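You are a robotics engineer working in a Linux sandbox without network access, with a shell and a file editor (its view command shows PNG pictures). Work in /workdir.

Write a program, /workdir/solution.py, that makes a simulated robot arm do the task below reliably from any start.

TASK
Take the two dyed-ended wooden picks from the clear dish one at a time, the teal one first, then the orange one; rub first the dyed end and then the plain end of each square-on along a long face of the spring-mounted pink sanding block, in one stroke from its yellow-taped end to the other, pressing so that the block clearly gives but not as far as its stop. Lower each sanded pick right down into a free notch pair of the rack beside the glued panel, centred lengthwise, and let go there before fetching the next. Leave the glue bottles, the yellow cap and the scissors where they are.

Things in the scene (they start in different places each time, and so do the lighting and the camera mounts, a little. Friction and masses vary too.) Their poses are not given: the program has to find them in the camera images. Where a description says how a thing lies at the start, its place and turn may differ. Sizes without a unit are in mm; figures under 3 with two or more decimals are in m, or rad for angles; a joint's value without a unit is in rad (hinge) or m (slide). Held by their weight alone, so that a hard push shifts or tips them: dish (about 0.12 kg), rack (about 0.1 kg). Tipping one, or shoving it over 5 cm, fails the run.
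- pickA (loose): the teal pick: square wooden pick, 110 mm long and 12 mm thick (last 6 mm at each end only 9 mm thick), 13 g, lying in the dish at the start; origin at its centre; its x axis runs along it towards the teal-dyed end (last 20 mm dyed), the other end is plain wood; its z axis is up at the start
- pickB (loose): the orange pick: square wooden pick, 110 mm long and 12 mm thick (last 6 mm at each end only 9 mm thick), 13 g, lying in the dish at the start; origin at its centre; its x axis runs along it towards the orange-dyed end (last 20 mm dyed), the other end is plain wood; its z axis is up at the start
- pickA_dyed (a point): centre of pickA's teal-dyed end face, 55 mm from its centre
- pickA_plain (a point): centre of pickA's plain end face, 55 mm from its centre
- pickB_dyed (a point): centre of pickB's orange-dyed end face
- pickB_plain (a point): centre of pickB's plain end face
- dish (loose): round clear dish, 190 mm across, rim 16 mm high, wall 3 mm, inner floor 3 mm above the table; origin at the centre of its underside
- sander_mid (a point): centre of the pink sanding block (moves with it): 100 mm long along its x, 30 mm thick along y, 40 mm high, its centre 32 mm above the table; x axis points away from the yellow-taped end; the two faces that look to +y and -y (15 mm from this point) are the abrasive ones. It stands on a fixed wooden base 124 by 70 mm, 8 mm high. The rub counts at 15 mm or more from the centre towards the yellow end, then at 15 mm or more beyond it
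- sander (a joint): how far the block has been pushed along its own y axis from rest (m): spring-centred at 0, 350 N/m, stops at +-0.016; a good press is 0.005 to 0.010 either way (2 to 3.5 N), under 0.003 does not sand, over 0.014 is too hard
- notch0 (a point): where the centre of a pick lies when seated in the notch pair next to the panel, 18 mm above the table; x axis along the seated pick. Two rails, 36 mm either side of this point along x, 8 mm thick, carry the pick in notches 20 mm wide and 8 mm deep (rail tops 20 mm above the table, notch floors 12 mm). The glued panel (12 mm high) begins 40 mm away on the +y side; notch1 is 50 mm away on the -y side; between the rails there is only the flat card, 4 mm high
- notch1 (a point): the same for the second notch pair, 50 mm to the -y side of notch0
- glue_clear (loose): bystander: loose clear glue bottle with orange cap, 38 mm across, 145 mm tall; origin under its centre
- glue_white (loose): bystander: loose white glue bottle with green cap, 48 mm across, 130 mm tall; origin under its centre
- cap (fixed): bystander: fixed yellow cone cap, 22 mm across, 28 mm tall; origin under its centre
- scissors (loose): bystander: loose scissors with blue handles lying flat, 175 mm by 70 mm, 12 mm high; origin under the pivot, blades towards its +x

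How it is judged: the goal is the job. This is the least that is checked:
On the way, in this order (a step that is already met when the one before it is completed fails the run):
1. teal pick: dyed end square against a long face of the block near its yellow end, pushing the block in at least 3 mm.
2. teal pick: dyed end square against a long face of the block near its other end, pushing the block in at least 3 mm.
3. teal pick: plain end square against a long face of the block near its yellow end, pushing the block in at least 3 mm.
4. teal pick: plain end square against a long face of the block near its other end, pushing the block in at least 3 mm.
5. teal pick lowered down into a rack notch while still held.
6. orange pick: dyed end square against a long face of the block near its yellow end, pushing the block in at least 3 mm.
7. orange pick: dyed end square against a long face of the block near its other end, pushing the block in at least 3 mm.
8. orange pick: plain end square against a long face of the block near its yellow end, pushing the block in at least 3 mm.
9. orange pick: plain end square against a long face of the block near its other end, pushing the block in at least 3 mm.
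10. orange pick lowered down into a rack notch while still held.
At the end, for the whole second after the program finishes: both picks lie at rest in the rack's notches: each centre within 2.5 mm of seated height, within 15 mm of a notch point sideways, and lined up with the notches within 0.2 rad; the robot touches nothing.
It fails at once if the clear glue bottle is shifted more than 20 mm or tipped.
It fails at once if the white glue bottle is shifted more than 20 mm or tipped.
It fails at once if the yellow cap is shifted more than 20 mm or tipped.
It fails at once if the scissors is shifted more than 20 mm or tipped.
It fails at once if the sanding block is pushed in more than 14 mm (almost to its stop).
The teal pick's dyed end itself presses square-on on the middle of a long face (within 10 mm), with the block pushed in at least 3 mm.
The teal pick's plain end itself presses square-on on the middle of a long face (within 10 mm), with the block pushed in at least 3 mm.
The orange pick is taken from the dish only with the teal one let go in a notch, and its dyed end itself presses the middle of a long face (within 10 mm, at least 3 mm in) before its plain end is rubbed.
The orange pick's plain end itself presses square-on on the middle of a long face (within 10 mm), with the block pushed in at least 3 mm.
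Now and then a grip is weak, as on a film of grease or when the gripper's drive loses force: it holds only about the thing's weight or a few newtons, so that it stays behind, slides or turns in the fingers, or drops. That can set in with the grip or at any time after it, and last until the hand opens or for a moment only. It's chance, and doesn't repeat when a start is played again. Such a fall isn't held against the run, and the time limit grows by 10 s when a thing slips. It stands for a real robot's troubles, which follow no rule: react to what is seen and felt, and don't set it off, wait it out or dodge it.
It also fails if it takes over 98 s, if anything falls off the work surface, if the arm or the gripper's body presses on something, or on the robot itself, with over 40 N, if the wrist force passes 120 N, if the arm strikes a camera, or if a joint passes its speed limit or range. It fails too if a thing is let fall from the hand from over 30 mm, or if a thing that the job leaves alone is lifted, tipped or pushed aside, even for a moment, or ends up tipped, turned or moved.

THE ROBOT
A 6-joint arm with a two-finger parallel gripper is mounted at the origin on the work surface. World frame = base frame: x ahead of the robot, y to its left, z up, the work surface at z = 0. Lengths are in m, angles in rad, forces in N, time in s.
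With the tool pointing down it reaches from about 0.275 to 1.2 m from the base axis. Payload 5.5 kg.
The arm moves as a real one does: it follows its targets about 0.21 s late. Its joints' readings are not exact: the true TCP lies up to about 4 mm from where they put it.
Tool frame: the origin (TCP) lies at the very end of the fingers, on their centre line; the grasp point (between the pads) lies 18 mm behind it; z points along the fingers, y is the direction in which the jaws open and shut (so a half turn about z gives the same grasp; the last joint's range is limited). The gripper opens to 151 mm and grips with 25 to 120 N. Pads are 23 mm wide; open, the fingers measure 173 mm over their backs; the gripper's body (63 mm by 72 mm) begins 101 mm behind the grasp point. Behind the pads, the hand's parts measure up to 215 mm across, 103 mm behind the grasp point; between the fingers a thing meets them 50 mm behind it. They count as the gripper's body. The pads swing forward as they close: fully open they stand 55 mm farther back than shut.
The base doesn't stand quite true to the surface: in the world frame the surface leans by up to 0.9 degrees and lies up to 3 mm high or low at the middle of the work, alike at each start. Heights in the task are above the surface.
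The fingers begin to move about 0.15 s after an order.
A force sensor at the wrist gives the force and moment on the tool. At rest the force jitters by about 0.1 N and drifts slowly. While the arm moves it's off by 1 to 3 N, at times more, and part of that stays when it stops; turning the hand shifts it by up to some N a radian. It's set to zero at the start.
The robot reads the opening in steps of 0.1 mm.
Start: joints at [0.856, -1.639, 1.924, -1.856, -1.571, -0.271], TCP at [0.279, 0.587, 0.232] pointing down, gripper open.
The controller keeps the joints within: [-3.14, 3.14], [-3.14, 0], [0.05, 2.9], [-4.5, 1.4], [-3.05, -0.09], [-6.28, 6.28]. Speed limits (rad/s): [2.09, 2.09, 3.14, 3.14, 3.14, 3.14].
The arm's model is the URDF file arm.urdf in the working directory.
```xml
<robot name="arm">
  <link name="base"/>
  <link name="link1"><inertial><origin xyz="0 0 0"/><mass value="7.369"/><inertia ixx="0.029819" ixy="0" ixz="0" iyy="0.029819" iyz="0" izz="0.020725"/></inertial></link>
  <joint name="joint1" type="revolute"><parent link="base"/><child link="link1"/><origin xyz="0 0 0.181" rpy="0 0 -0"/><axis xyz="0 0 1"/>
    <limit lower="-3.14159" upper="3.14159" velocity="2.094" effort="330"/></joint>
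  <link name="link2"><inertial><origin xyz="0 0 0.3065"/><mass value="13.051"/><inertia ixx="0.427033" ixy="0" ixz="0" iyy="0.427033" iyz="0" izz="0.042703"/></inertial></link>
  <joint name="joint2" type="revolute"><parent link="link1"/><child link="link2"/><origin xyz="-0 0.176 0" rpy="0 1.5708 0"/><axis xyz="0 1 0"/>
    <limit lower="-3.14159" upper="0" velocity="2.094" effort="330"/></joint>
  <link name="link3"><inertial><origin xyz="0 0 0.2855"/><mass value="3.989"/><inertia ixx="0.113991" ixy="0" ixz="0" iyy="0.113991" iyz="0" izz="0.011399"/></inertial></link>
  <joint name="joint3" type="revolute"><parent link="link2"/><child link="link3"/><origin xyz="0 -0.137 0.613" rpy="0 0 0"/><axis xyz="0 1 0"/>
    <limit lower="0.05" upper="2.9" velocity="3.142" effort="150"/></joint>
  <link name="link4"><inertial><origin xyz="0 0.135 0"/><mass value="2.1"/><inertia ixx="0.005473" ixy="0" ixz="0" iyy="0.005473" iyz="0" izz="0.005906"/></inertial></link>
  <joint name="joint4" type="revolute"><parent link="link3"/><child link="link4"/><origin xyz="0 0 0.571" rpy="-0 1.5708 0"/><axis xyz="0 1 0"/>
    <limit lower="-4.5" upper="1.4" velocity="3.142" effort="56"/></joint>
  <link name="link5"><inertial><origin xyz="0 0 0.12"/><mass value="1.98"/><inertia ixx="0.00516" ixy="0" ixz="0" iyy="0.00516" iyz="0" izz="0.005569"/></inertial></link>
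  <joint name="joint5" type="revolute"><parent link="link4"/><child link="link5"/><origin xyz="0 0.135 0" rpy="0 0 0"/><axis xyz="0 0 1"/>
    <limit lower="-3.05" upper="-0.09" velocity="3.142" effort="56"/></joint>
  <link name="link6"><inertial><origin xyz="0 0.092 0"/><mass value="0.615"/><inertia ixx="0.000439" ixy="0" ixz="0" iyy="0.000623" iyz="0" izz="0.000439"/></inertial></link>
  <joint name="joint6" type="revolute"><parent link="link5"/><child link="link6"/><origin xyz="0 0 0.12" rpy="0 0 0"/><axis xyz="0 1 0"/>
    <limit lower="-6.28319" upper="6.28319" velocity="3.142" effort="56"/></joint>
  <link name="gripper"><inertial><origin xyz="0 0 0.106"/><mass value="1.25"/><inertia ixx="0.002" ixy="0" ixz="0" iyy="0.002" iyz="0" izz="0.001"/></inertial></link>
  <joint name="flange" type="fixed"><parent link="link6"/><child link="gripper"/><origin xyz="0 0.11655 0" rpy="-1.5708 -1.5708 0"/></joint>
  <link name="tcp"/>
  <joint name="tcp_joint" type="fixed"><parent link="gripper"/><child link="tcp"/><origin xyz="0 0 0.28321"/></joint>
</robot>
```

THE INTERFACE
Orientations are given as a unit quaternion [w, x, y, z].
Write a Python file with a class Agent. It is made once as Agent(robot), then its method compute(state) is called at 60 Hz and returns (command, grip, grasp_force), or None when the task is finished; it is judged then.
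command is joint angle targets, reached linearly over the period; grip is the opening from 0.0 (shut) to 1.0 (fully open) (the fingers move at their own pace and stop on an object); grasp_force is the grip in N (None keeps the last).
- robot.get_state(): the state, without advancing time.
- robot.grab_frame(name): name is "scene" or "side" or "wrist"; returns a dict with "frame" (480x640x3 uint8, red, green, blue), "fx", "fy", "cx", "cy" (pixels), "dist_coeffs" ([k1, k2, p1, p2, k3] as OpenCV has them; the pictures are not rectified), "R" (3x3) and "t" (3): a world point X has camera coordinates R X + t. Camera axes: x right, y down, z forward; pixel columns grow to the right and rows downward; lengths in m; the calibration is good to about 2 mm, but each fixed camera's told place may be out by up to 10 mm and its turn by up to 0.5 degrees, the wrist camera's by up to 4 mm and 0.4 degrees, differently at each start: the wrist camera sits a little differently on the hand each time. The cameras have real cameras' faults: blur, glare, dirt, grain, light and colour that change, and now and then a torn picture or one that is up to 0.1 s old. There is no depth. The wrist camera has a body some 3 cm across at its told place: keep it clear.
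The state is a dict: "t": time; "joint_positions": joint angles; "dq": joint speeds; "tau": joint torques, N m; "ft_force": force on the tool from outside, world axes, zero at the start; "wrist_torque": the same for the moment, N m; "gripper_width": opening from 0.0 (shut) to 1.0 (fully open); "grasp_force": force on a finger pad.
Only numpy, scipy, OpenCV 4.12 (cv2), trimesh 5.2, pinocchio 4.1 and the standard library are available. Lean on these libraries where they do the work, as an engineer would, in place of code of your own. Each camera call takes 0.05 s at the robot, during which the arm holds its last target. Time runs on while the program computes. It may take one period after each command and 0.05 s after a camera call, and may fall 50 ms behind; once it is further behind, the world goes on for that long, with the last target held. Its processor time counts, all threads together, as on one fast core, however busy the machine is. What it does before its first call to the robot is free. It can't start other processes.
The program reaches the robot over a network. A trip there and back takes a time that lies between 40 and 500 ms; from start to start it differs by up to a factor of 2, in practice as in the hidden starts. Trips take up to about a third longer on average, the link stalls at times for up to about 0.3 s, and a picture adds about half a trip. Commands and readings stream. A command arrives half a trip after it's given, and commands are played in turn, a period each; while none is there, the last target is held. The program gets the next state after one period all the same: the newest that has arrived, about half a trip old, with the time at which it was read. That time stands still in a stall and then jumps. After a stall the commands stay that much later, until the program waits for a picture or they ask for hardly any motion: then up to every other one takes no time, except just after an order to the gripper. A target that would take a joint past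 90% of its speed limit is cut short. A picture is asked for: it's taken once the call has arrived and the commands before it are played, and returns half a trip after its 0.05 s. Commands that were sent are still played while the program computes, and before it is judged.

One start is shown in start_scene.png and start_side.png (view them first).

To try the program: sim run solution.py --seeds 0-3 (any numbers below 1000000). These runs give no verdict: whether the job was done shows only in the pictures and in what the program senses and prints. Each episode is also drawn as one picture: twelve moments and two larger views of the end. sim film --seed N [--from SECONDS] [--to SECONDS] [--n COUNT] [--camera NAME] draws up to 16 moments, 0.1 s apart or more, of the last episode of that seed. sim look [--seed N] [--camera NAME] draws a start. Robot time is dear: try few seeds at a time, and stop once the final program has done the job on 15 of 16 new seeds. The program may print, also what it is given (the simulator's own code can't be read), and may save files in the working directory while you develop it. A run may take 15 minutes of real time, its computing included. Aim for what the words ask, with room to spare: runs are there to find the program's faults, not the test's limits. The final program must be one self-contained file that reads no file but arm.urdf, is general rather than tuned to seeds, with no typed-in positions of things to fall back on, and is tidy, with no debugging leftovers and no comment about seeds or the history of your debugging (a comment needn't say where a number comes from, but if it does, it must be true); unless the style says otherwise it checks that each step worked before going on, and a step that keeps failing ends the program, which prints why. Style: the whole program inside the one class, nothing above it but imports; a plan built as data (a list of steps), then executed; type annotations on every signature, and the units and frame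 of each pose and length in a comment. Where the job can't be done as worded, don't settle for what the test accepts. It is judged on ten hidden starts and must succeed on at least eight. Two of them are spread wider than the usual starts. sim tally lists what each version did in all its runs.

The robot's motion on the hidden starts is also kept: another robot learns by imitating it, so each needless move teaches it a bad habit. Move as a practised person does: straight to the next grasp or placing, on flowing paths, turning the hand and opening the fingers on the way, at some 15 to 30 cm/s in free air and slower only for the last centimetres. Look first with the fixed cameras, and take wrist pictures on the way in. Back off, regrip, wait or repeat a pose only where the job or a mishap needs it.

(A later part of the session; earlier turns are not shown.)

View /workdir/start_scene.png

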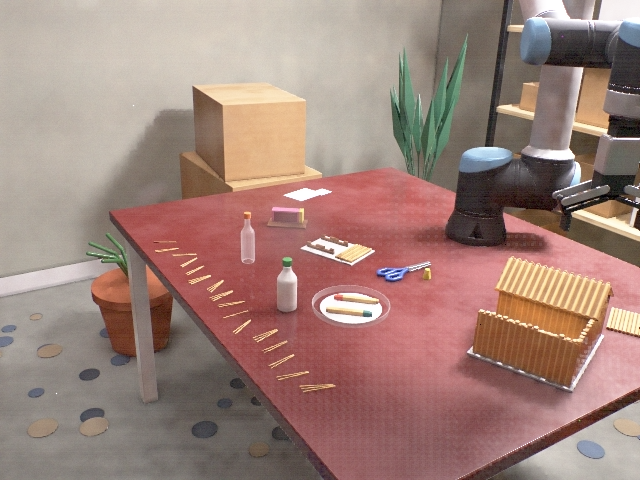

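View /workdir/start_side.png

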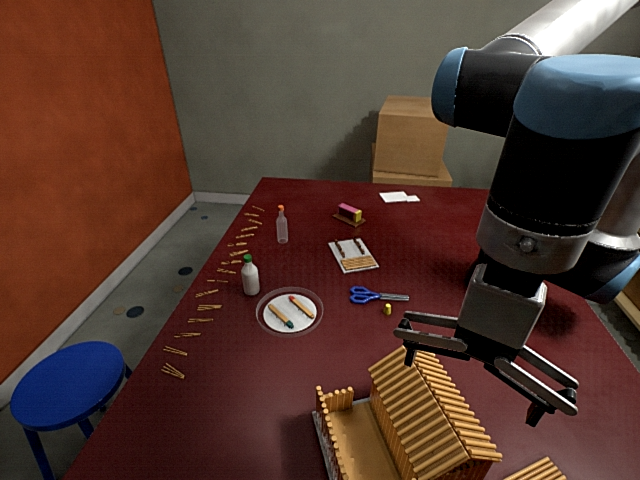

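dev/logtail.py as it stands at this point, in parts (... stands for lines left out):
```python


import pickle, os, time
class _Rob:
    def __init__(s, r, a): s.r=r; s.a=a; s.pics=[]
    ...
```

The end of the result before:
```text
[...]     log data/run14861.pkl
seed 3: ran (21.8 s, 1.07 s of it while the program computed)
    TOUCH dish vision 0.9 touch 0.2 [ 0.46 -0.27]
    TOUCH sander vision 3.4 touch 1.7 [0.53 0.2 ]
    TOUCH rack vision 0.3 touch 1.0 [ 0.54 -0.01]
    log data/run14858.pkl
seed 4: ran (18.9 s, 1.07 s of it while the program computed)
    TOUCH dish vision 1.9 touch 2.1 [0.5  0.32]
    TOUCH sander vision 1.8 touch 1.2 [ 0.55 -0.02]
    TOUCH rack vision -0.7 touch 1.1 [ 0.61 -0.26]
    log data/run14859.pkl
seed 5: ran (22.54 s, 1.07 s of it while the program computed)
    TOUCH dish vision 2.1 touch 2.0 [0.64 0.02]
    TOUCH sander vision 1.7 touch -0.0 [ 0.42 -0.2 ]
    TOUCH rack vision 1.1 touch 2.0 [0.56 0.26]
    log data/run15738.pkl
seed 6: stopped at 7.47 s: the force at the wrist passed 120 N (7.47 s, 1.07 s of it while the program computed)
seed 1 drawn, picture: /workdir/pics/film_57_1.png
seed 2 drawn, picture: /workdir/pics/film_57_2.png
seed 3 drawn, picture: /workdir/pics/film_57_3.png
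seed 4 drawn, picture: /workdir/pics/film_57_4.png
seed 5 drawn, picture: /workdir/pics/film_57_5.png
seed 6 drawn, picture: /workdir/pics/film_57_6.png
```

```bash
cd /workdir; sim film --seed 6 --from 4.5 --to 7.4 --n 6 --camera wrist
```

```text
picture: /workdir/pics/part_0_6.png
```

View /workdir/pics/part_0_6.png

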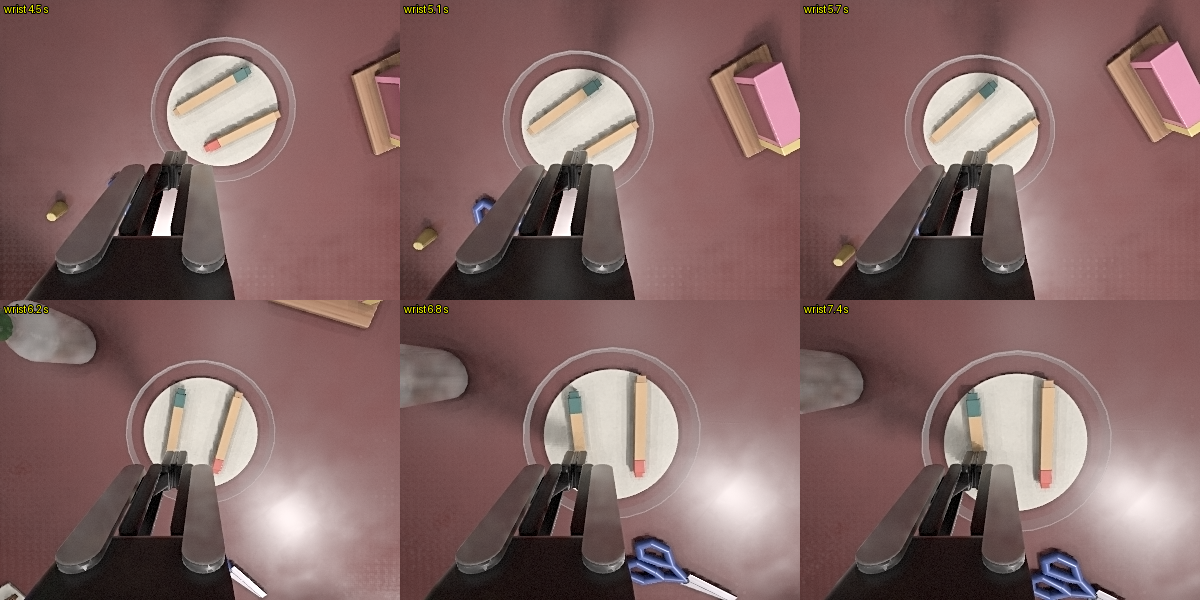

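```bash
cd /workdir; cat > dev/rep.py <<'E'
from u import *
import sys; sys.path.insert(0,'.')
from solution import Agent
class R:
    def grab_frame(s,n): return s.c
def views(f):
    D=pickle.load(open(f,'rb')); r=R(); A=Agent(r); A.mount=D['mount']; A.mount_error=D['err']
    for c in D['pics']:
        if c['name']!='wrist' or not c['poses']: continue
        r.c=c; A.state=c['st']; A.held=c['held']; A.grasp=c['grasp'].copy(); A.poses={k:v.copy() for k,v in c['poses'].items()}; A.measured=set(c['measured']); A.target=c['target']
        A.settle=lambda t:iter(()); 
        g=A.look()
        try:
            while 1: next(g)
        except StopIteration as e: yield A,e.value,c,D
E
cat > dev/t5.py <<'E'
from rep import *
S=[];T=[]
for f in ['14862','14861','14858','14859','15738']:
    for A,v,c,D in views(f'data/run{f}.pkl'): pass
    A.locate(v,'rack'); F=A.frame(A.poses['rack'])
    im=cv2.undistort(c['frame'],v.K,np.array(c['dist_coeffs']))
    for z,L in((.02,S),(.004,T)):
        X,Y=np.meshgrid(np.arange(70,20,-.125),np.arange(110,-90,-.125),indexing='ij')
        L.append(cv2.remap(im,np.float32(A.project(v,F,np.dstack([X/1000,Y/1000,X*0+z]))),None,cv2.INTER_CUBIC))
out=[]
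for L in (S,T):
    im=np.mean(L,0).astype('u1')[...,::-1].copy()
    for y in (103,97,40,23,10,-10,-40,-60,-73,-79): u=int((110-y)*8); cv2.line(im,(u,0),(u,400),(0,255,0)); cv2.putText(im,str(y),(u,395),0,.5,(255,0,0))
    for x in (63,56,40,32): u=int((70-x)*8); cv2.line(im,(0,u),(1600,u),(0,255,0))
    out.append(im)
cv2.imwrite('m.png',np.vstack(out))
E
python dev/t5.py
```

View /workdir/m.png

```text
rack [ 577.7 -130.5   -0.8 -106.2   -0.3    2.6] 0.9621380846325167
rack [ 526.7 -195.5   -0.4 5748.9   -0.3    1. ] 0.96
rack [ 538.7  -12.8    0.3 5876.6    0.5    0.9] 0.9506726457399103
rack [ 606.3 -264.2   -0.7 5897.9   -0.1    3.1] 0.951063829787234
rack [ 557.9  256.3    1.1 5737.1    0.9    2.6] 0.9301801801801802
```

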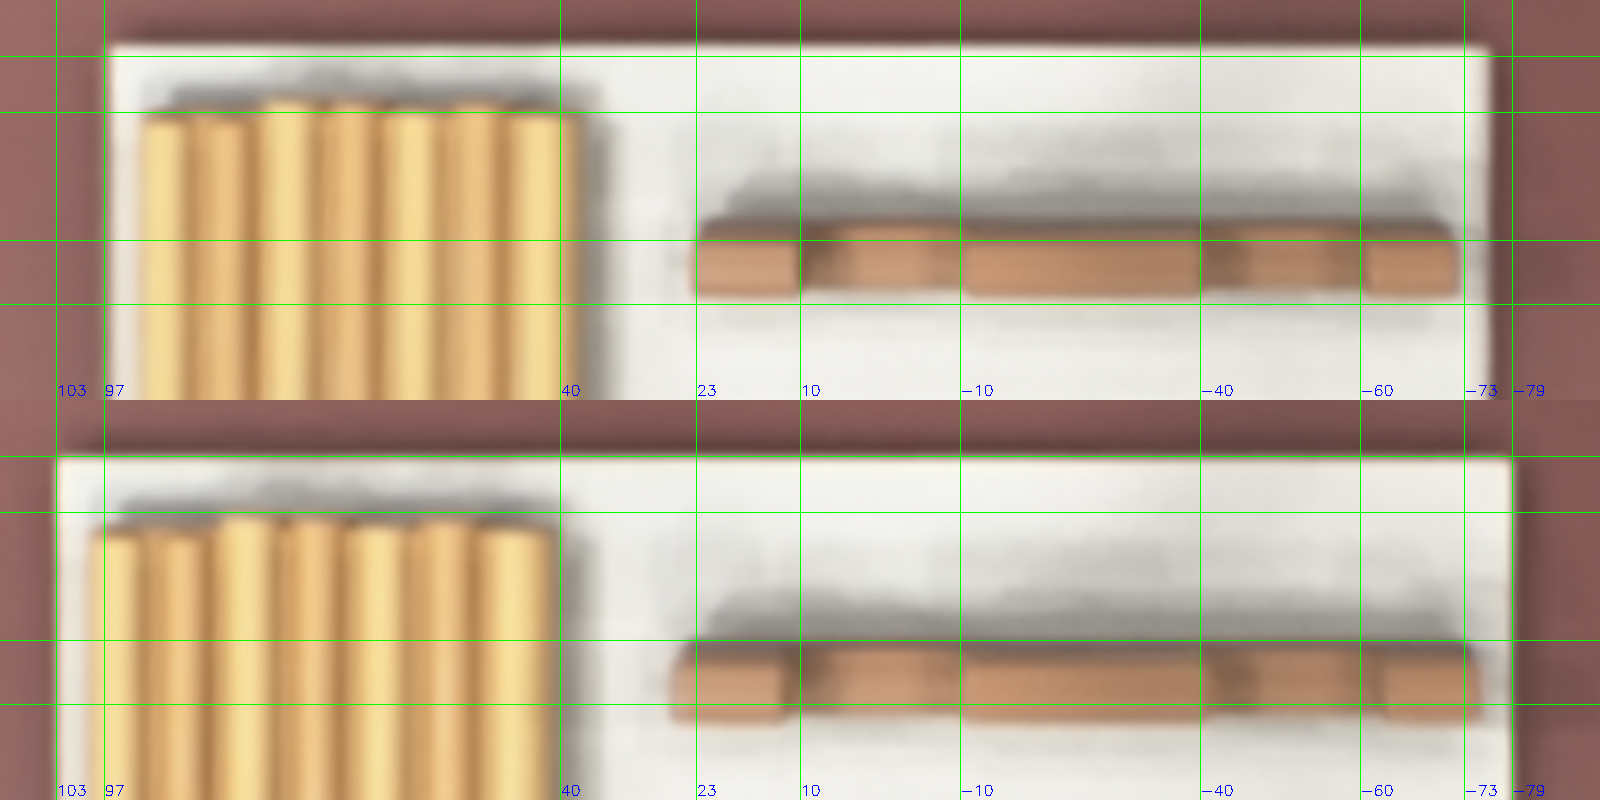

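```bash
cd /workdir; python - <<'E'
s=open('solution.py').read()
def R(a,b):
    global s
    assert s.count(a)==1,a
    s=s.replace(a,b)
def SEC(a,b,new):
    global s
    i=s.index(a); j=s.index(b,i); s=s[:i]+new+s[j:]
R("box((-63, 63), (-79, 103), (0, 4), self.PAPER), box((-56, 56), (40, 97)","box((-62.6, 62.6), (-78.6, 102.5), (0, 4), self.PAPER),\n                     box((-55.6, 55.6), (40, 96.5)")
R("box((-62, 62), (-35, 35)","box((-62.2, 62.2), (-35.2, 35.2)")
R("(-38.5, 50.2)","(-38.5, 50.4)")
R("GRIP = 40.0","GRIP = 30.0")
R("GRASP_DEPTH = 0.003 ","GRASP_DEPTH = 0.0035 ")
R("MARGIN = 0.025","MARGIN = 0.03")
R("0.3 * (faces[0] == faces[1])","0.15 * (faces[0] == faces[1])")
R("    SPRING = 350.0  # N/m\n","    SPRING = 350.0  # N/m\n    TOUCH = 5.0  # N upwards that count as contact on the way down\n")
SEC("        self.slipped = False  #","        self.program =",'''        self.slipped = False  # whether the held pick is not, or no longer, square and centred in the fingers
        self.lost: dict[str, int] = {}  # picks that are not where they were thought to be: failed searches
        self.faces = (1, -1)  # sides of the block (sign of its y) for the dyed and the plain end
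        self.extra_press = 0.0  # m, added to PRESS after a stroke that was felt to be too light
        self.stroke_in_doubt = False  # whether the last stroke only counts if the pick is seen not to have moved
''')
SEC("        for step in plan:\n            label","        print(f\"{self.state['t']:.1f} s: both",'''        index, failures = 0, [0] * len(plan)
        while index < len(plan):
            step = plan[index]
            try:
                yield from getattr(self, step.action)(*step.arguments)
                index += 1
            except self.Mishap as mishap:
                label = " ".join((step.action, *step.arguments))
                print(f"{self.state['t']:.1f} s, {label}: {mishap}")
                failures[index] += 1
                if failures[index] == self.ATTEMPTS:
                    print(f"Giving up: '{label}' failed {self.ATTEMPTS} times.")
                    return
                if self.stroke_in_doubt and (self.slipped or not self.held):
                    index, self.stroke_in_doubt = index - 1, False
                yield
''')
R("ATTEMPTS = 5","ATTEMPTS = 6")
SEC("    def fetch(","    # ---------------------------------------------------------------- where the hand goes",'''    def fetch(self, pick: str) -> Iterator[None]:
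        """Get the pick square and centred in the fingers, from wherever it is."""
        for _ in range(3):
            if self.held and self.slipped:
                yield from self.put_down()
            if not self.held:
                yield from self.pick_up(pick)
            if not self.slipped:
                return
        raise self.Mishap("no square grip on the pick")

    def sand(self, pick: str, end: str) -> Iterator[None]:
        """Rub one end of the pick along a long face of the block, starting at the yellow end."""
        yield from self.fetch(pick)
        if end == "dyed":
            self.faces = self.choose_faces()
        face, (start, finish) = self.faces[end == "plain"], self.STROKE
        over = (end, face, start, -self.STAND_OFF, self.CRUISE - 0.005)
        yield from self.travel(self.rub_pose(*over))
        view = yield from self.look()
        self.check_grasp(view, 0.0022)
        if end == "dyed":  # the block is on the camera's side of the fingers
            self.locate(view, "sander")
            self.check_near(self.rub_pose(*over), "sander")
        press = self.PRESS + self.extra_press
        ready, pressed, through, clear = (self.rub_pose(end, face, x, depth, self.RUB_HEIGHT) for x, depth in (
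            (start, -self.STAND_OFF), (start, press), (finish, press), (finish, -self.STAND_OFF)))
        readings = []
        for _ in self.move([(ready, self.NEAR), (pressed, self.SLOW), (through, self.RUB), (clear, 0.045)], 0.005):
            readings.append((self.hand()[:3, 3], self.state["ft_force"]))
            yield
        self.check_stroke(np.array(readings), pressed, face)

    def shelve(self, pick: str) -> Iterator[None]:
        """Lower the pick into its notch pair until it bears on the rails, let go, and see that it lies there."""
        yield from self.fetch(pick)
        turn = min((0.0, np.pi), key=self.turn_to_rack)
        yield from self.travel(self.seat_pose(pick, turn, 0.05))
        view = yield from self.look()
        self.check_grasp(view, 0.0022 if self.stroke_in_doubt else 0.012)
        self.locate(view, "rack")
        self.check_near(self.seat_pose(pick, turn, 0.05), "rack")
        above, low, seated = (self.seat_pose(pick, turn, rise) for rise in (0.03, 0.01, 0.0))
        yield from self.lower([(above, self.NEAR), (low, self.NEAR), (seated, self.SLOW)], 0.004)
        if self.target[2] > seated[2] + 0.004:
            self.slipped = True
            raise self.Mishap("the pick stopped short of the notch floors")
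        yield from self.release()
        yield from self.travel(self.seat_pose(pick, turn, 0.06))
        view = yield from self.look()
        self.locate_pick(view, pick)
        lying = np.linalg.inv(self.frame(self.poses["rack"])) @ self.frame(self.poses[pick])
        along, aside = lying[:2, 3] - self.NOTCHES[pick][:2]
        print("seat", along, aside, lying[1, 0])
        if abs(along) > 0.008 or abs(aside) + 0.036 * abs(lying[1, 0]) > 0.007:
            raise self.Mishap("the pick does not lie in its notches")

    # ---------------------------------------------------------------- parts of steps

    def pick_up(self, pick: str) -> Iterator[None]:
        """Go to the lying pick, look at it, and close the fingers on it."""
        self.opening = self.OPENING
        if pick in self.lost:
            yield from self.search(pick)
        yield from self.travel(self.look_pose(pick))
        view = yield from self.look()
        self.locate_pick(view, pick)
        self.check_near(self.look_pose(pick), f"{pick} pick")
        lying = self.frame(self.poses[pick])
        along, depth, self.opening = self.choose_grasp(pick)
        above, low, down = (self.hand_pose(lying @ self.frame((along, 0, rise - depth, 0))) for rise in (0.04, 0.012, 0))
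        yield from self.lower([(above, self.FAST), (low, self.NEAR), (down, 0.04)], 0.0)
        centre = self.apply(np.linalg.inv(self.frame(self.target)), lying[:3, 3])
        if centre[2] < -0.003:
            self.lost[pick] = 0
            raise self.Mishap("the fingers met something on the way down")
        self.opening = 0.0
        yield from self.wait_for_fingers(0.0135)
        self.held, self.grasp, self.extra_press = pick, centre * (1, 0, 1), 0.0
        self.slipped = bool(abs(along) > 0.005 or centre[2] < 0.001 or abs(self.poses[pick][4]) > 0.11)
        self.check_hold()

    def search(self, pick: str) -> Iterator[None]:
        """Look for a lost pick from higher up; when that has failed, ask the fixed cameras where to look."""
        if self.lost[pick] > 1:
            views = [self.rectify(self.robot.grab_frame(name)) for name in ("scene", "side")]
            scores, poses = self.spot(views, pick, 24, 0.005, [])
            self.poses[pick] = np.append(poses[int(np.argmax(scores))], (0, 0)) + (0, 0, self.HALF_THICKNESS, 0, 0, 0)
        place = self.poses[pick]
        back = (-0.07, -0.13, -0.02)[self.lost[pick] % 3]  # m, so that a new try has a new view
        yield from self.travel(self.hand_pose(
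            self.frame((*place[:2], self.ground(place) + 0.14, self.target[3])) @ self.frame((back, 0, 0, 0))))
        view = yield from self.look()
        self.locate_pick(view, pick)

    def put_down(self) -> Iterator[None]:
        """Lay the held pick on the nearest free piece of table, so that it can be gripped anew."""
        poses = self.poses
        circles = np.array([(*self.apply(self.frame(poses[name]), (x, y, 0))[:2], radius) for name, x, y, radius in (
            ("dish", 0, 0, 0.095), ("rack", 0, 0.012, 0.11), ("sander", 0.03, 0, 0.047), ("sander", -0.03, 0, 0.047),
            ("scissors", -0.05, 0, 0.14), ("cap", 0, 0, 0.02), ("glue_white", 0, 0, 0.05), ("glue_clear", 0, 0, 0.05))]
            + self.house[:, :3].tolist())
        spots = self.target[:2] + np.mgrid[-0.3:0.3:0.015, -0.3:0.3:0.015].reshape(2, -1).T
        spots = spots[(np.abs(spots - self.WORK_CENTRE[:2]) < np.subtract(self.WORK_REACH, (0.13, 0.05))).all(1)]
        axis = self.frame(self.target)[:2, 0]
        room = np.min([np.linalg.norm(spots[:, None] + x * axis - circles[:, :2], axis=2) - circles[:, 2]
                       for x in (-0.06, 0, 0.06)], axis=(0, 2))
        spot = spots[np.argmin(np.linalg.norm(spots - self.target[:2], axis=1) + 20 * (0.025 - room).clip(0))]
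        floor = self.ground(spot) + self.HALF_THICKNESS - self.grasp[2]
        above, low, down = (np.array([*spot, floor + rise, self.target[3], 0]) for rise in (0.06, 0.02, 0.002))
        yield from self.travel(above)
        yield from self.lower([(low, self.NEAR), (down, self.SLOW)], 0.002)
        yield from self.release()

    def release(self) -> Iterator[None]:
        self.note_pick_at_hand()
        self.opening = self.OPENING
        yield from self.wait_for_fingers(0.016)

    def note_pick_at_hand(self) -> None:
        """Record that the held pick has left the hand where the hand now is."""
        hand = self.hand()
        self.poses[self.held] = np.array([*self.apply(hand, self.grasp), np.arctan2(hand[1, 0], hand[0, 0]), 0, 0])
        self.measured.discard(self.held)
        self.held, self.slipped = None, False

    # ---------------------------------------------------------------- checks

    def fingers_empty(self) -> bool:
        return self.held is not None and self.state["gripper_width"] * self.FULL_OPENING < 0.004

    def check_hold(self) -> None:
        """Raise if the fingers have shut on nothing."""
        if self.fingers_empty():
            self.lost[self.held] = 0
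            self.note_pick_at_hand()
            raise self.Mishap("the pick is not in the fingers")

    def check_near(self, wanted: np.ndarray, name: str) -> None:
        """Raise if the picture was taken far from the hand pose that it should have been taken from."""
        if np.linalg.norm(wanted[:2] - self.target[:2]) > 0.04 or abs(wanted[3] - self.target[3]) > 0.5:
            raise self.Mishap(f"the {name} lies otherwise than expected")

    def check_grasp(self, view: View, tolerance: float) -> None:
        """Measure the held pick in a wrist picture; raise if it has tilted, or slid by over tolerance (m)."""
        view = replace(view, T=self.mount_error @ self.mount)
        x = np.arange(0.013, 0.055, 0.0005)
        top = np.array([[(along, aside, self.grasp[2] + self.HALF_THICKNESS) for aside in (-0.003, 0, 0.003)] for along in x])
        redness = self.sample(view.colour, self.project(view, np.eye(4), top))[..., 1].mean(1)
        step = self.dye_sign(self.held) * np.convolve(redness, np.repeat((1 / 8, -1 / 8), 8), "valid")
        guess = np.array([x[step.argmax() + 8] - 0.035, 0, self.grasp[2], 0, 0, 0])  # the dye starts at 35 mm
        pose, share = self.refine(view, self.held, guess, (0.001, 0.0005, 0.0003, 0.002, 0.1, 0.002), None)
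        print("grasp", (pose * 1000).round(1), round(guess[0] * 1000, 1), round(share, 2), round(step.max(), 2), self.state["gripper_width"] * 151)
        slide, self.grasp[0] = pose[0] - self.grasp[0], pose[0]
        if step.max() < 0.06 or abs(slide) > tolerance or abs(pose[4]) > 0.22:
            self.slipped, self.grasp[0] = True, pose[0] if step.max() > 0.06 else 0.0
            raise self.Mishap("the pick has moved in the fingers")
        self.stroke_in_doubt = False

    def check_stroke(self, readings: np.ndarray, pressed: np.ndarray, face: int) -> None:
        """Raise if the block was not felt to give. Readings: TCP (m) and force (N), world; pressed: hand pose."""
        axes = self.frame(self.poses["sander"])[:3, :3]
        along, out, _ = ((readings[:, 0] - pressed[:3]) @ axes * (1, face, 1)).T
        force = face * readings[:, 1] @ axes[:, 1]
        give = (force - force[(out > self.PRESS + 0.003) & (along < 0.01)].mean()) / self.SPRING
        rubbing = give[out < 0.001]
        thirds = [part.mean() for part in np.array_split(rubbing, 3)] if len(rubbing) >= 3 else [0.0]
        print("stroke", (np.array(thirds) * 1000).round(1), round(np.mean(thirds) * 1000, 1), along[-1])
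        if np.mean(thirds) < 0.0035:
            self.extra_press = min(self.extra_press + 0.0015, 0.003)
            raise self.Mishap("the block was not felt to give")
        self.stroke_in_doubt = bool(min(thirds) < 0.0055)

''')
SEC("        turn = self.wrap(np.arctan2","    def rub_pose",'''        shortest = self.wrap(np.arctan2(T[1, 0], T[0, 0]) - self.target[3])
        swing = np.arctan2(T[1, 3], T[0, 3]) - np.arctan2(self.target[1], self.target[0])
        turns = shortest + np.array([0, -2 * np.pi, 2 * np.pi])
        last_joint = np.abs(self.joints[5] + swing - turns)
        barred = (last_joint > 4.7) & (np.abs(swing - turns) > 0.7)
        turn = turns[np.argmin(np.abs(turns) + 0.03 * last_joint + 100 * barred)]
        return np.array([*T[:3, 3], self.target[3] + turn, -np.arcsin(T[2, 0])])

    def look_pose(self, pick: str) -> np.ndarray:
        """Hand pose over the lying pick from which the wrist camera sees all of it."""
        return self.hand_pose(self.frame(self.poses[pick][:4]) @ self.frame((-0.025, 0, 0.075, 0)))

''')
R("    def choose_faces(",'''    def turn_to_rack(self, turn: float) -> float:
        """How far (rad) the hand must turn to lie at turn rad to the rack's x axis."""
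        return abs(self.hand_pose(self.frame(self.poses["rack"]) @ self.frame((0, 0, 0, turn)))[3] - self.target[3])

    def choose_grasp(self, pick: str) -> tuple[float, float, float]:
        """Place along the pick, TCP depth under its axis and opening (m) that keep the fingers off other things."""
        lying, costs = self.frame(self.poses[pick]), {}
        for along, opening in product((0, 0.012, -0.012, 0.025, -0.025, 0.04, -0.04), (self.OPENING, 0.02)):
            tips = self.apply(lying, [(along + x, side * (opening / 2 + y), 0) for x in np.linspace(-0.013, 0.013, 10)
                                      for y in np.linspace(-0.001, 0.012, 6) for side in (1, -1)])
            depth = min((tips[:, 2] - self.relief(tips, pick)).min() - 0.001, self.GRASP_DEPTH)
            cost = 10 * (self.GRASP_DEPTH - depth) + abs(along) + 0.005 * (opening < self.OPENING)
            costs[along, max(depth, -0.002), opening] = min(cost, costs.get((along, -0.002, opening), np.inf))
        return min(costs, key=costs.get)

    def choose_faces(''')
R("            costs[along, max(depth, -0.002), opening] = min(cost, costs.get((along, -0.002, opening), np.inf))\n","            costs[along, max(depth, -0.002), opening] = cost\n")
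R("for name in self.measured]).reshape","for name in self.measured - set(self.DYES)]).reshape")
R("    # ---------------------------------------------------------------- motion\n",'''    def relief(self, points: np.ndarray, pick: str) -> np.ndarray:
        """Height (m, world) of what lies under the points (m, world), leaving out that pick."""
        heights = np.full(len(points), self.ground(points.mean(0)))
        for name in ({"dish", "rack", "sander", "scissors"} | self.measured) - {pick}:
            local = self.apply(np.linalg.inv(self.frame(self.poses[name][:4])), points)[:, :2]
            base = self.poses[name][2] if name in self.measured else self.ground(self.poses[name])
            if name == "dish":
                radius = np.linalg.norm(local, axis=1)
                tops = [(radius < 0.096, 0.003), ((radius > 0.091) & (radius < 0.096), 0.016)]
            else:
                tops = [(((local >= part.corners.min(0)[:2]) & (local <= part.corners.max(0)[:2])).all(1),
                         part.corners[0, 2]) for part in self.shapes[name]]
            for inside, top in tops:
                heights[inside] = np.maximum(heights[inside], base + top)
        return heights

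    def resting(self, pose: np.ndarray, pick: str) -> np.ndarray:
        """The pick's pose with the height and pitch at which it would rest there."""
        x = np.linspace(-0.05, 0.05, 41)
        heights = self.relief(self.apply(self.frame(pose[:4]), np.outer(x, (1, 0, 0))), pick)
        slopes = np.array(sorted(np.linspace(-0.6, 0.6, 121), key=abs))
        centres = (heights - np.outer(slopes, x)).max(1)
        best = int(np.argmin(centres + 0.002 * np.abs(slopes)))
        return np.array([*pose[:2], centres[best] + self.HALF_THICKNESS, pose[3], -np.arctan(slopes[best]), 0.0])

    # ---------------------------------------------------------------- motion
''')
SEC("        for t in np.arange(0, times[-1]","    def travel",'''        t, pace = 0.0, 1.0
        while t < times[-1] and pace > 0:
            t += pace * self.PERIOD
            self.command(np.array([np.interp(t, times, column) for column in path.T]))
            yield
            if self.fingers_empty():
                pace -= 0.1
        self.check_hold()

''')
SEC("        if np.linalg.norm(goal[:2] - start[:2]) < 0.03","        else:\n            lead",'''        if np.linalg.norm(goal[:2] - start[:2]) < 0.03 and abs(goal[3] - start[3]) < 0.1:
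            routes = [[np.array([*start[:2], goal[2], *start[3:]]), goal] if goal[2] > start[2] + 0.015 else [goal]]
''')
R("        best = int(np.argmin(costs))\n        yield from self.move","        best = int(np.argmin(costs))\n        yield from self.move")
SEC("    def touch_down","    def wait_for_fingers",'''    def lower(self, legs: list[tuple[np.ndarray, float]], creep: float) -> Iterator[None]:
        """Go down as Agent.move does, then creep m more; on contact, stay where the hand met it."""
        def descent() -> Iterator[None]:
            yield from self.move(legs, 0.015)
            yield from self.settle(0.001 if creep else 0.003)
            if creep:
                yield from self.move([(self.target - (0, 0, creep, 0, 0), 0.003)], 0.0)

        rest = self.state["ft_force"][2]
        for _ in descent():
            yield
            moving = np.abs(self.state["dq"]).max() > 0.05  # the force reading is then several N off
            if self.state["ft_force"][2] - rest > self.TOUCH * (1 + moving):
                self.command(np.array([*self.hand()[:3, 3], *self.target[3:]]))
                return

''')
SEC("    def locate(self","    def refine(",'''    def locate(self, view: View, name: str) -> None:
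        """Measure the dish, sander or rack in a wrist picture, near where it was thought to be or else farther off."""
        known = self.poses[name]
        near = np.array([*known[:2], self.ground(known)])
        for reach, step, turns in ((0.04, 0.002, np.linspace(-0.3, 0.3, 11)), (0.12, 0.003, np.arange(48) * np.pi / 24)):
            yaws = np.zeros(1) if name == "dish" else known[3] + turns
            pose = self.peak(self.match(view, name, near, reach, yaws, step, self.TABLE), near, yaws, step)[1]
            pose, share = self.refine(view, name, np.append(pose, (0, 0)), (0.01, 0.01, 0.005, 0.1, 0.003, 0.003), self.TABLE)
            print(name, (pose * 1000).round(1), round(share, 2))
            if share > 0.5:
                break
        else:
            raise self.Mishap(f"the wrist camera does not show the {name}")
        if name == "dish" and name not in self.measured:
            for pick in set(self.DYES) - self.measured:
                self.poses[pick][:3] += pose[:3] - known[:3]
        self.poses[name] = pose
        self.measured.add(name)

    def locate_pick(self, view: View, pick: str) -> None:
        """Measure a lying pick in a wrist picture, after whatever it may be lying on."""
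        for name, radius in (("dish", 0.1), ("rack", 0.17), ("sander", 0.13)):
            distance = np.linalg.norm(self.poses[name][:2] - self.poses[pick][:2])
            wanted = name == "dish" or (name not in self.measured and pick in self.lost)
            if wanted and distance < radius:
                with suppress(self.Mishap):
                    self.locate(view, name)
        for pose in self.pick_candidates(view, pick):
            with suppress(self.Mishap):
                for _ in range(2):
                    pose, share = self.refine(view, pick, self.resting(pose, pick), (0.01, 0.01, 0.0003, 0.1, 0.003, 0.001), None)
                print(pick, (pose * 1000).round(1), round(share, 2), self.dye_strength(view, pick, pose))
                if share > 0.4 and self.dye_strength(view, pick, pose) > 0.06:
                    self.poses[pick] = pose
                    self.measured.add(pick)
                    self.lost.pop(pick, None)
                    return
        self.lost[pick] = self.lost.get(pick, -1) + 1
        raise self.Mishap(f"the wrist camera does not show the {pick} pick")

    def pick_candidates(self, view: View, pick: str) -> Iterator[np.ndarray]:
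        """Poses at which the picture may show the lying pick, the likeliest first."""
        known = self.poses[pick]
        if pick not in self.lost:
            if "dish" in self.measured and np.linalg.norm(known[:2] - self.poses["dish"][:2]) < 0.06:
                yield self.spot_in_dish([view], [self.poses["dish"]], pick, 0.002)[1]
            else:
                yield known
        near, yaws = np.array([*known[:2], self.ground(known) + 0.012]), np.arange(48) * np.pi / 24
        scores = np.maximum(*(self.match(view, pick, near, 0.12, yaws, 0.003, ground) for ground in (self.TABLE, self.PAPER)))
        for _ in range(6):
            pose = self.peak(scores, near, yaws, 0.003)[1]
            k, v, u = np.unravel_index(scores.argmax(), scores.shape)
            scores[np.arange(k - 3, k + 4) % len(yaws), max(v - 5, 0):v + 6, max(u - 5, 0):u + 6] = -1
            eye = np.linalg.inv(view.T)[:3, 3]
            pose[:3] = eye + (pose[:3] - eye) * (self.resting(pose, pick)[2] - eye[2]) / (pose[2] - eye[2])
            yield np.append(pose, (0, 0))

    def dye_sign(self, pick: str) -> float:
        """+1 if the pick's dye is redder than wood, else -1."""
        return float(np.sign(self.tone(self.DYES[pick])[1] - self.tone(self.WOOD)[1]))

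    def dye_strength(self, view: View, pick: str, pose: np.ndarray) -> float:
        """How much the pick's end at that pose differs from its wood in the way that its own dye does."""
        top = np.array([[(x + along, aside, self.HALF_THICKNESS) for along in (-0.004, 0, 0.004) for aside in (-0.002, 0.002)]
                        for x in (0.042, 0.027)])
        pixels = self.project(view, self.frame(pose), top)
        dye, wood = self.sample(view.colour, pixels)[..., 1].mean(1)
        return float(self.dye_sign(pick) * (dye - wood) * self.sample(view.clear, pixels, cv2.INTER_NEAREST).all())

''')
R("from dataclasses","from contextlib import suppress\nfrom dataclasses")
R("Any, Callable, ","Any, ")
R("weight = ((strength[np.arange(len(best)), best] - 0.02) / 0.08).clip(0, 1)","height = strength[np.arange(len(best)), best]\n            weight = (height / (0.6 * np.median(height) + 0.01)).clip(0, 1) ** 2")
R("""            pose, miss = pose + change * spread, miss + J @ change
        return pose, float(np.mean((np.abs(miss) < 1.2) & (weight > 0.25)))""","""            pose = pose + change * spread
        shifts = np.arange(-6, 6.1, 0.5)
        strength = self.contrast(view, edges, *self.across(view, self.frame(pose), edges.points, edges.along), shifts)
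        return pose, float(np.mean(strength[:, np.abs(shifts) <= 1].max(1) > 0.9 * strength.max(1) + 0.001))""")
R("also the share that fit.","also the share that fit.")
open('solution.py','w').write(s)
E
sed -i 's/^import pickle, os, time/import pickle, os, time\nnp.set_printoptions(suppress=True,linewidth=150)/' dev/logtail.py
cat > dev/t6.py <<'E'
from rep import *
import time
for f in sys.argv[1:]:
    print(f)
    for A,v,c,D in views(f'data/run{f}.pkl'):
        t=time.process_time()
        try:
            if A.held: A.check_grasp(v,.01)
            d={n:np.linalg.norm(A.poses[n][:2]-c['target'][:2]) for n in ['teal','orange','sander','rack']}
            if A.held: A.locate(v,min(['sander','rack'],key=d.get))
            else: A.locate_pick(v,min(['teal','orange'],key=d.get))
        except A.Mishap as e: print('!!',e)
        print('     ',round(time.process_time()-t,2))
E
OMP_NUM_THREADS=1 python dev/t6.py 12048 12049 | paste -sd' ' | sed 's/       \([0-9.]*\)/ (\1 s)\n/g'
```

```text
12048 dish [502.5  10.2   3.   -3.   -0.1   0. ] 1.0 teal [ 490.4   41.3   12.  3684.9    0.     0. ] 0.74 0.1927950233221054 (0.13 s)
 grasp [ 0.9  0.   3.  -0.1 -7.6 -0.1] 1.0 0.9 0.19 7.201538461538463 sander [ 461.7  292.5    3.5 5490.4   -1.1    2.5] 0.91 (0.06 s)
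 grasp [0.4 0.7 3.  0.5 9.3 0.1] 1.0 1.0 0.25 7.201538461538463 sander [ 462.   296.7    3.3 5488.5    0.5   -0. ] 0.81 (0.05 s)
 grasp [ 0.3  0.2  3.  -0.2 20.8 -0. ] 1.0 0.42 0.24 7.201538461538463 rack [ 461.4 -359.1    1.5  278.5   -0.1    0.9] 0.84 (0.09 s)
 teal [ 462.9 -361.5   18.   285.4   -0.1    0. ] 0.8 0.2469615340232849 (0.02 s)
 dish [503.4  10.2   2.4  -9.3  -0.5   0.3] 1.0 orange [ 518.4  -14.2   11.4 3985.    -0.1    0. ] 0.9 0.238658607006073 (0.11 s)
 grasp [  1.7   0.    3.   -0.3 -38.8  -0. ] 1.5 0.98 0.09 7.325702917771884 sander [ 461.8  292.4    2.8 5490.1   -0.7    1.2] 0.91 (0.06 s)
 grasp [ 0.3  0.4  3.   0.1 32.4 -0.1] 1.0 0.68 0.17 7.325702917771884 sander [ 461.9  296.3    3.1 5494.4    0.5   -0.1] 0.8 (0.05 s)
 grasp [ 0.8  0.6  3.   0.2 -1.   0. ] 1.0 0.62 0.12 7.325702917771884 rack [ 461.5 -359.2    2.3  279.1   -0.4    1.2] 0.81 (0.09 s)
 orange [ 475.1 -409.2   18.7  275.5   -0.1   -0. ] 0.75 0.08835963159799576 (0.02 s)
 12049 dish [ 525.8 -353.     0.6    3.9   -0.6    0.1] 1.0 teal [ 500.6 -371.6    9.6 2184.4   -0.2    0.1] 0.99 0.39252135157585144 (0.11 s)
 grasp [  0.6   0.1   2.9   0.1 -14.    0.1] 1.0 0.9 0.35 7.574031830238727 sander [532.  167.9   2.   63.1  -2.3   0.5] 0.92 (0.06 s)
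 grasp [  0.6   0.1   2.9   0.2 -10.2   0.1] 1.0 0.98 0.34 7.574031830238727 sander [532.  167.1  -0.5  53.1  -0.4  -0.3] 0.83 (0.05 s)
 grasp [-0.   0.1  2.9  0.1 22.5  0.1] 0.5 0.81 0.42 7.574031830238727 rack [ 578.  -131.6    1.1 -106.8   -1.     3.3] 0.95 (0.08 s)
 teal [ 583.1 -134.7   17.5 3037.2   -0.1    0. ] 1.0 0.46256858110427856 (0.02 s)
 dish [ 525.5 -353.2    0.2  -12.6   -1.     0. ] 1.0 orange [ 555.9 -337.5    9.2 1971.5   -0.1    0.1] 0.99 0.3914239704608917 (0.12 s)
 grasp [  1.3  -0.    2.9   0.2 -52.1  -0. ] 1.0 0.84 0.41 7.698196286472149 sander [532.2 168.    1.3  63.5  -3.8   1.2] 0.94 (0.05 s)
 grasp [  1.1  -0.1   2.9  -0.  -34.7  -0.1] 1.0 0.75 0.4 7.698196286472149 sander [532.1 167.    0.2  60.9  -1.   -0. ] 0.85 (0.05 s)
 grasp [  1.2  -0.3   2.9  -0.1 -43.    0.1] 1.0 0.69 0.39 7.698196286472149 rack [ 578.1 -131.4    1.3 -107.1   -1.6    3.3] 0.93 (0.09 s)
 orange [ 578.4 -184.1   17.7 3035.8   -0.3    0. ] 0.98 0.4578976333141327 (0.02 s)
```

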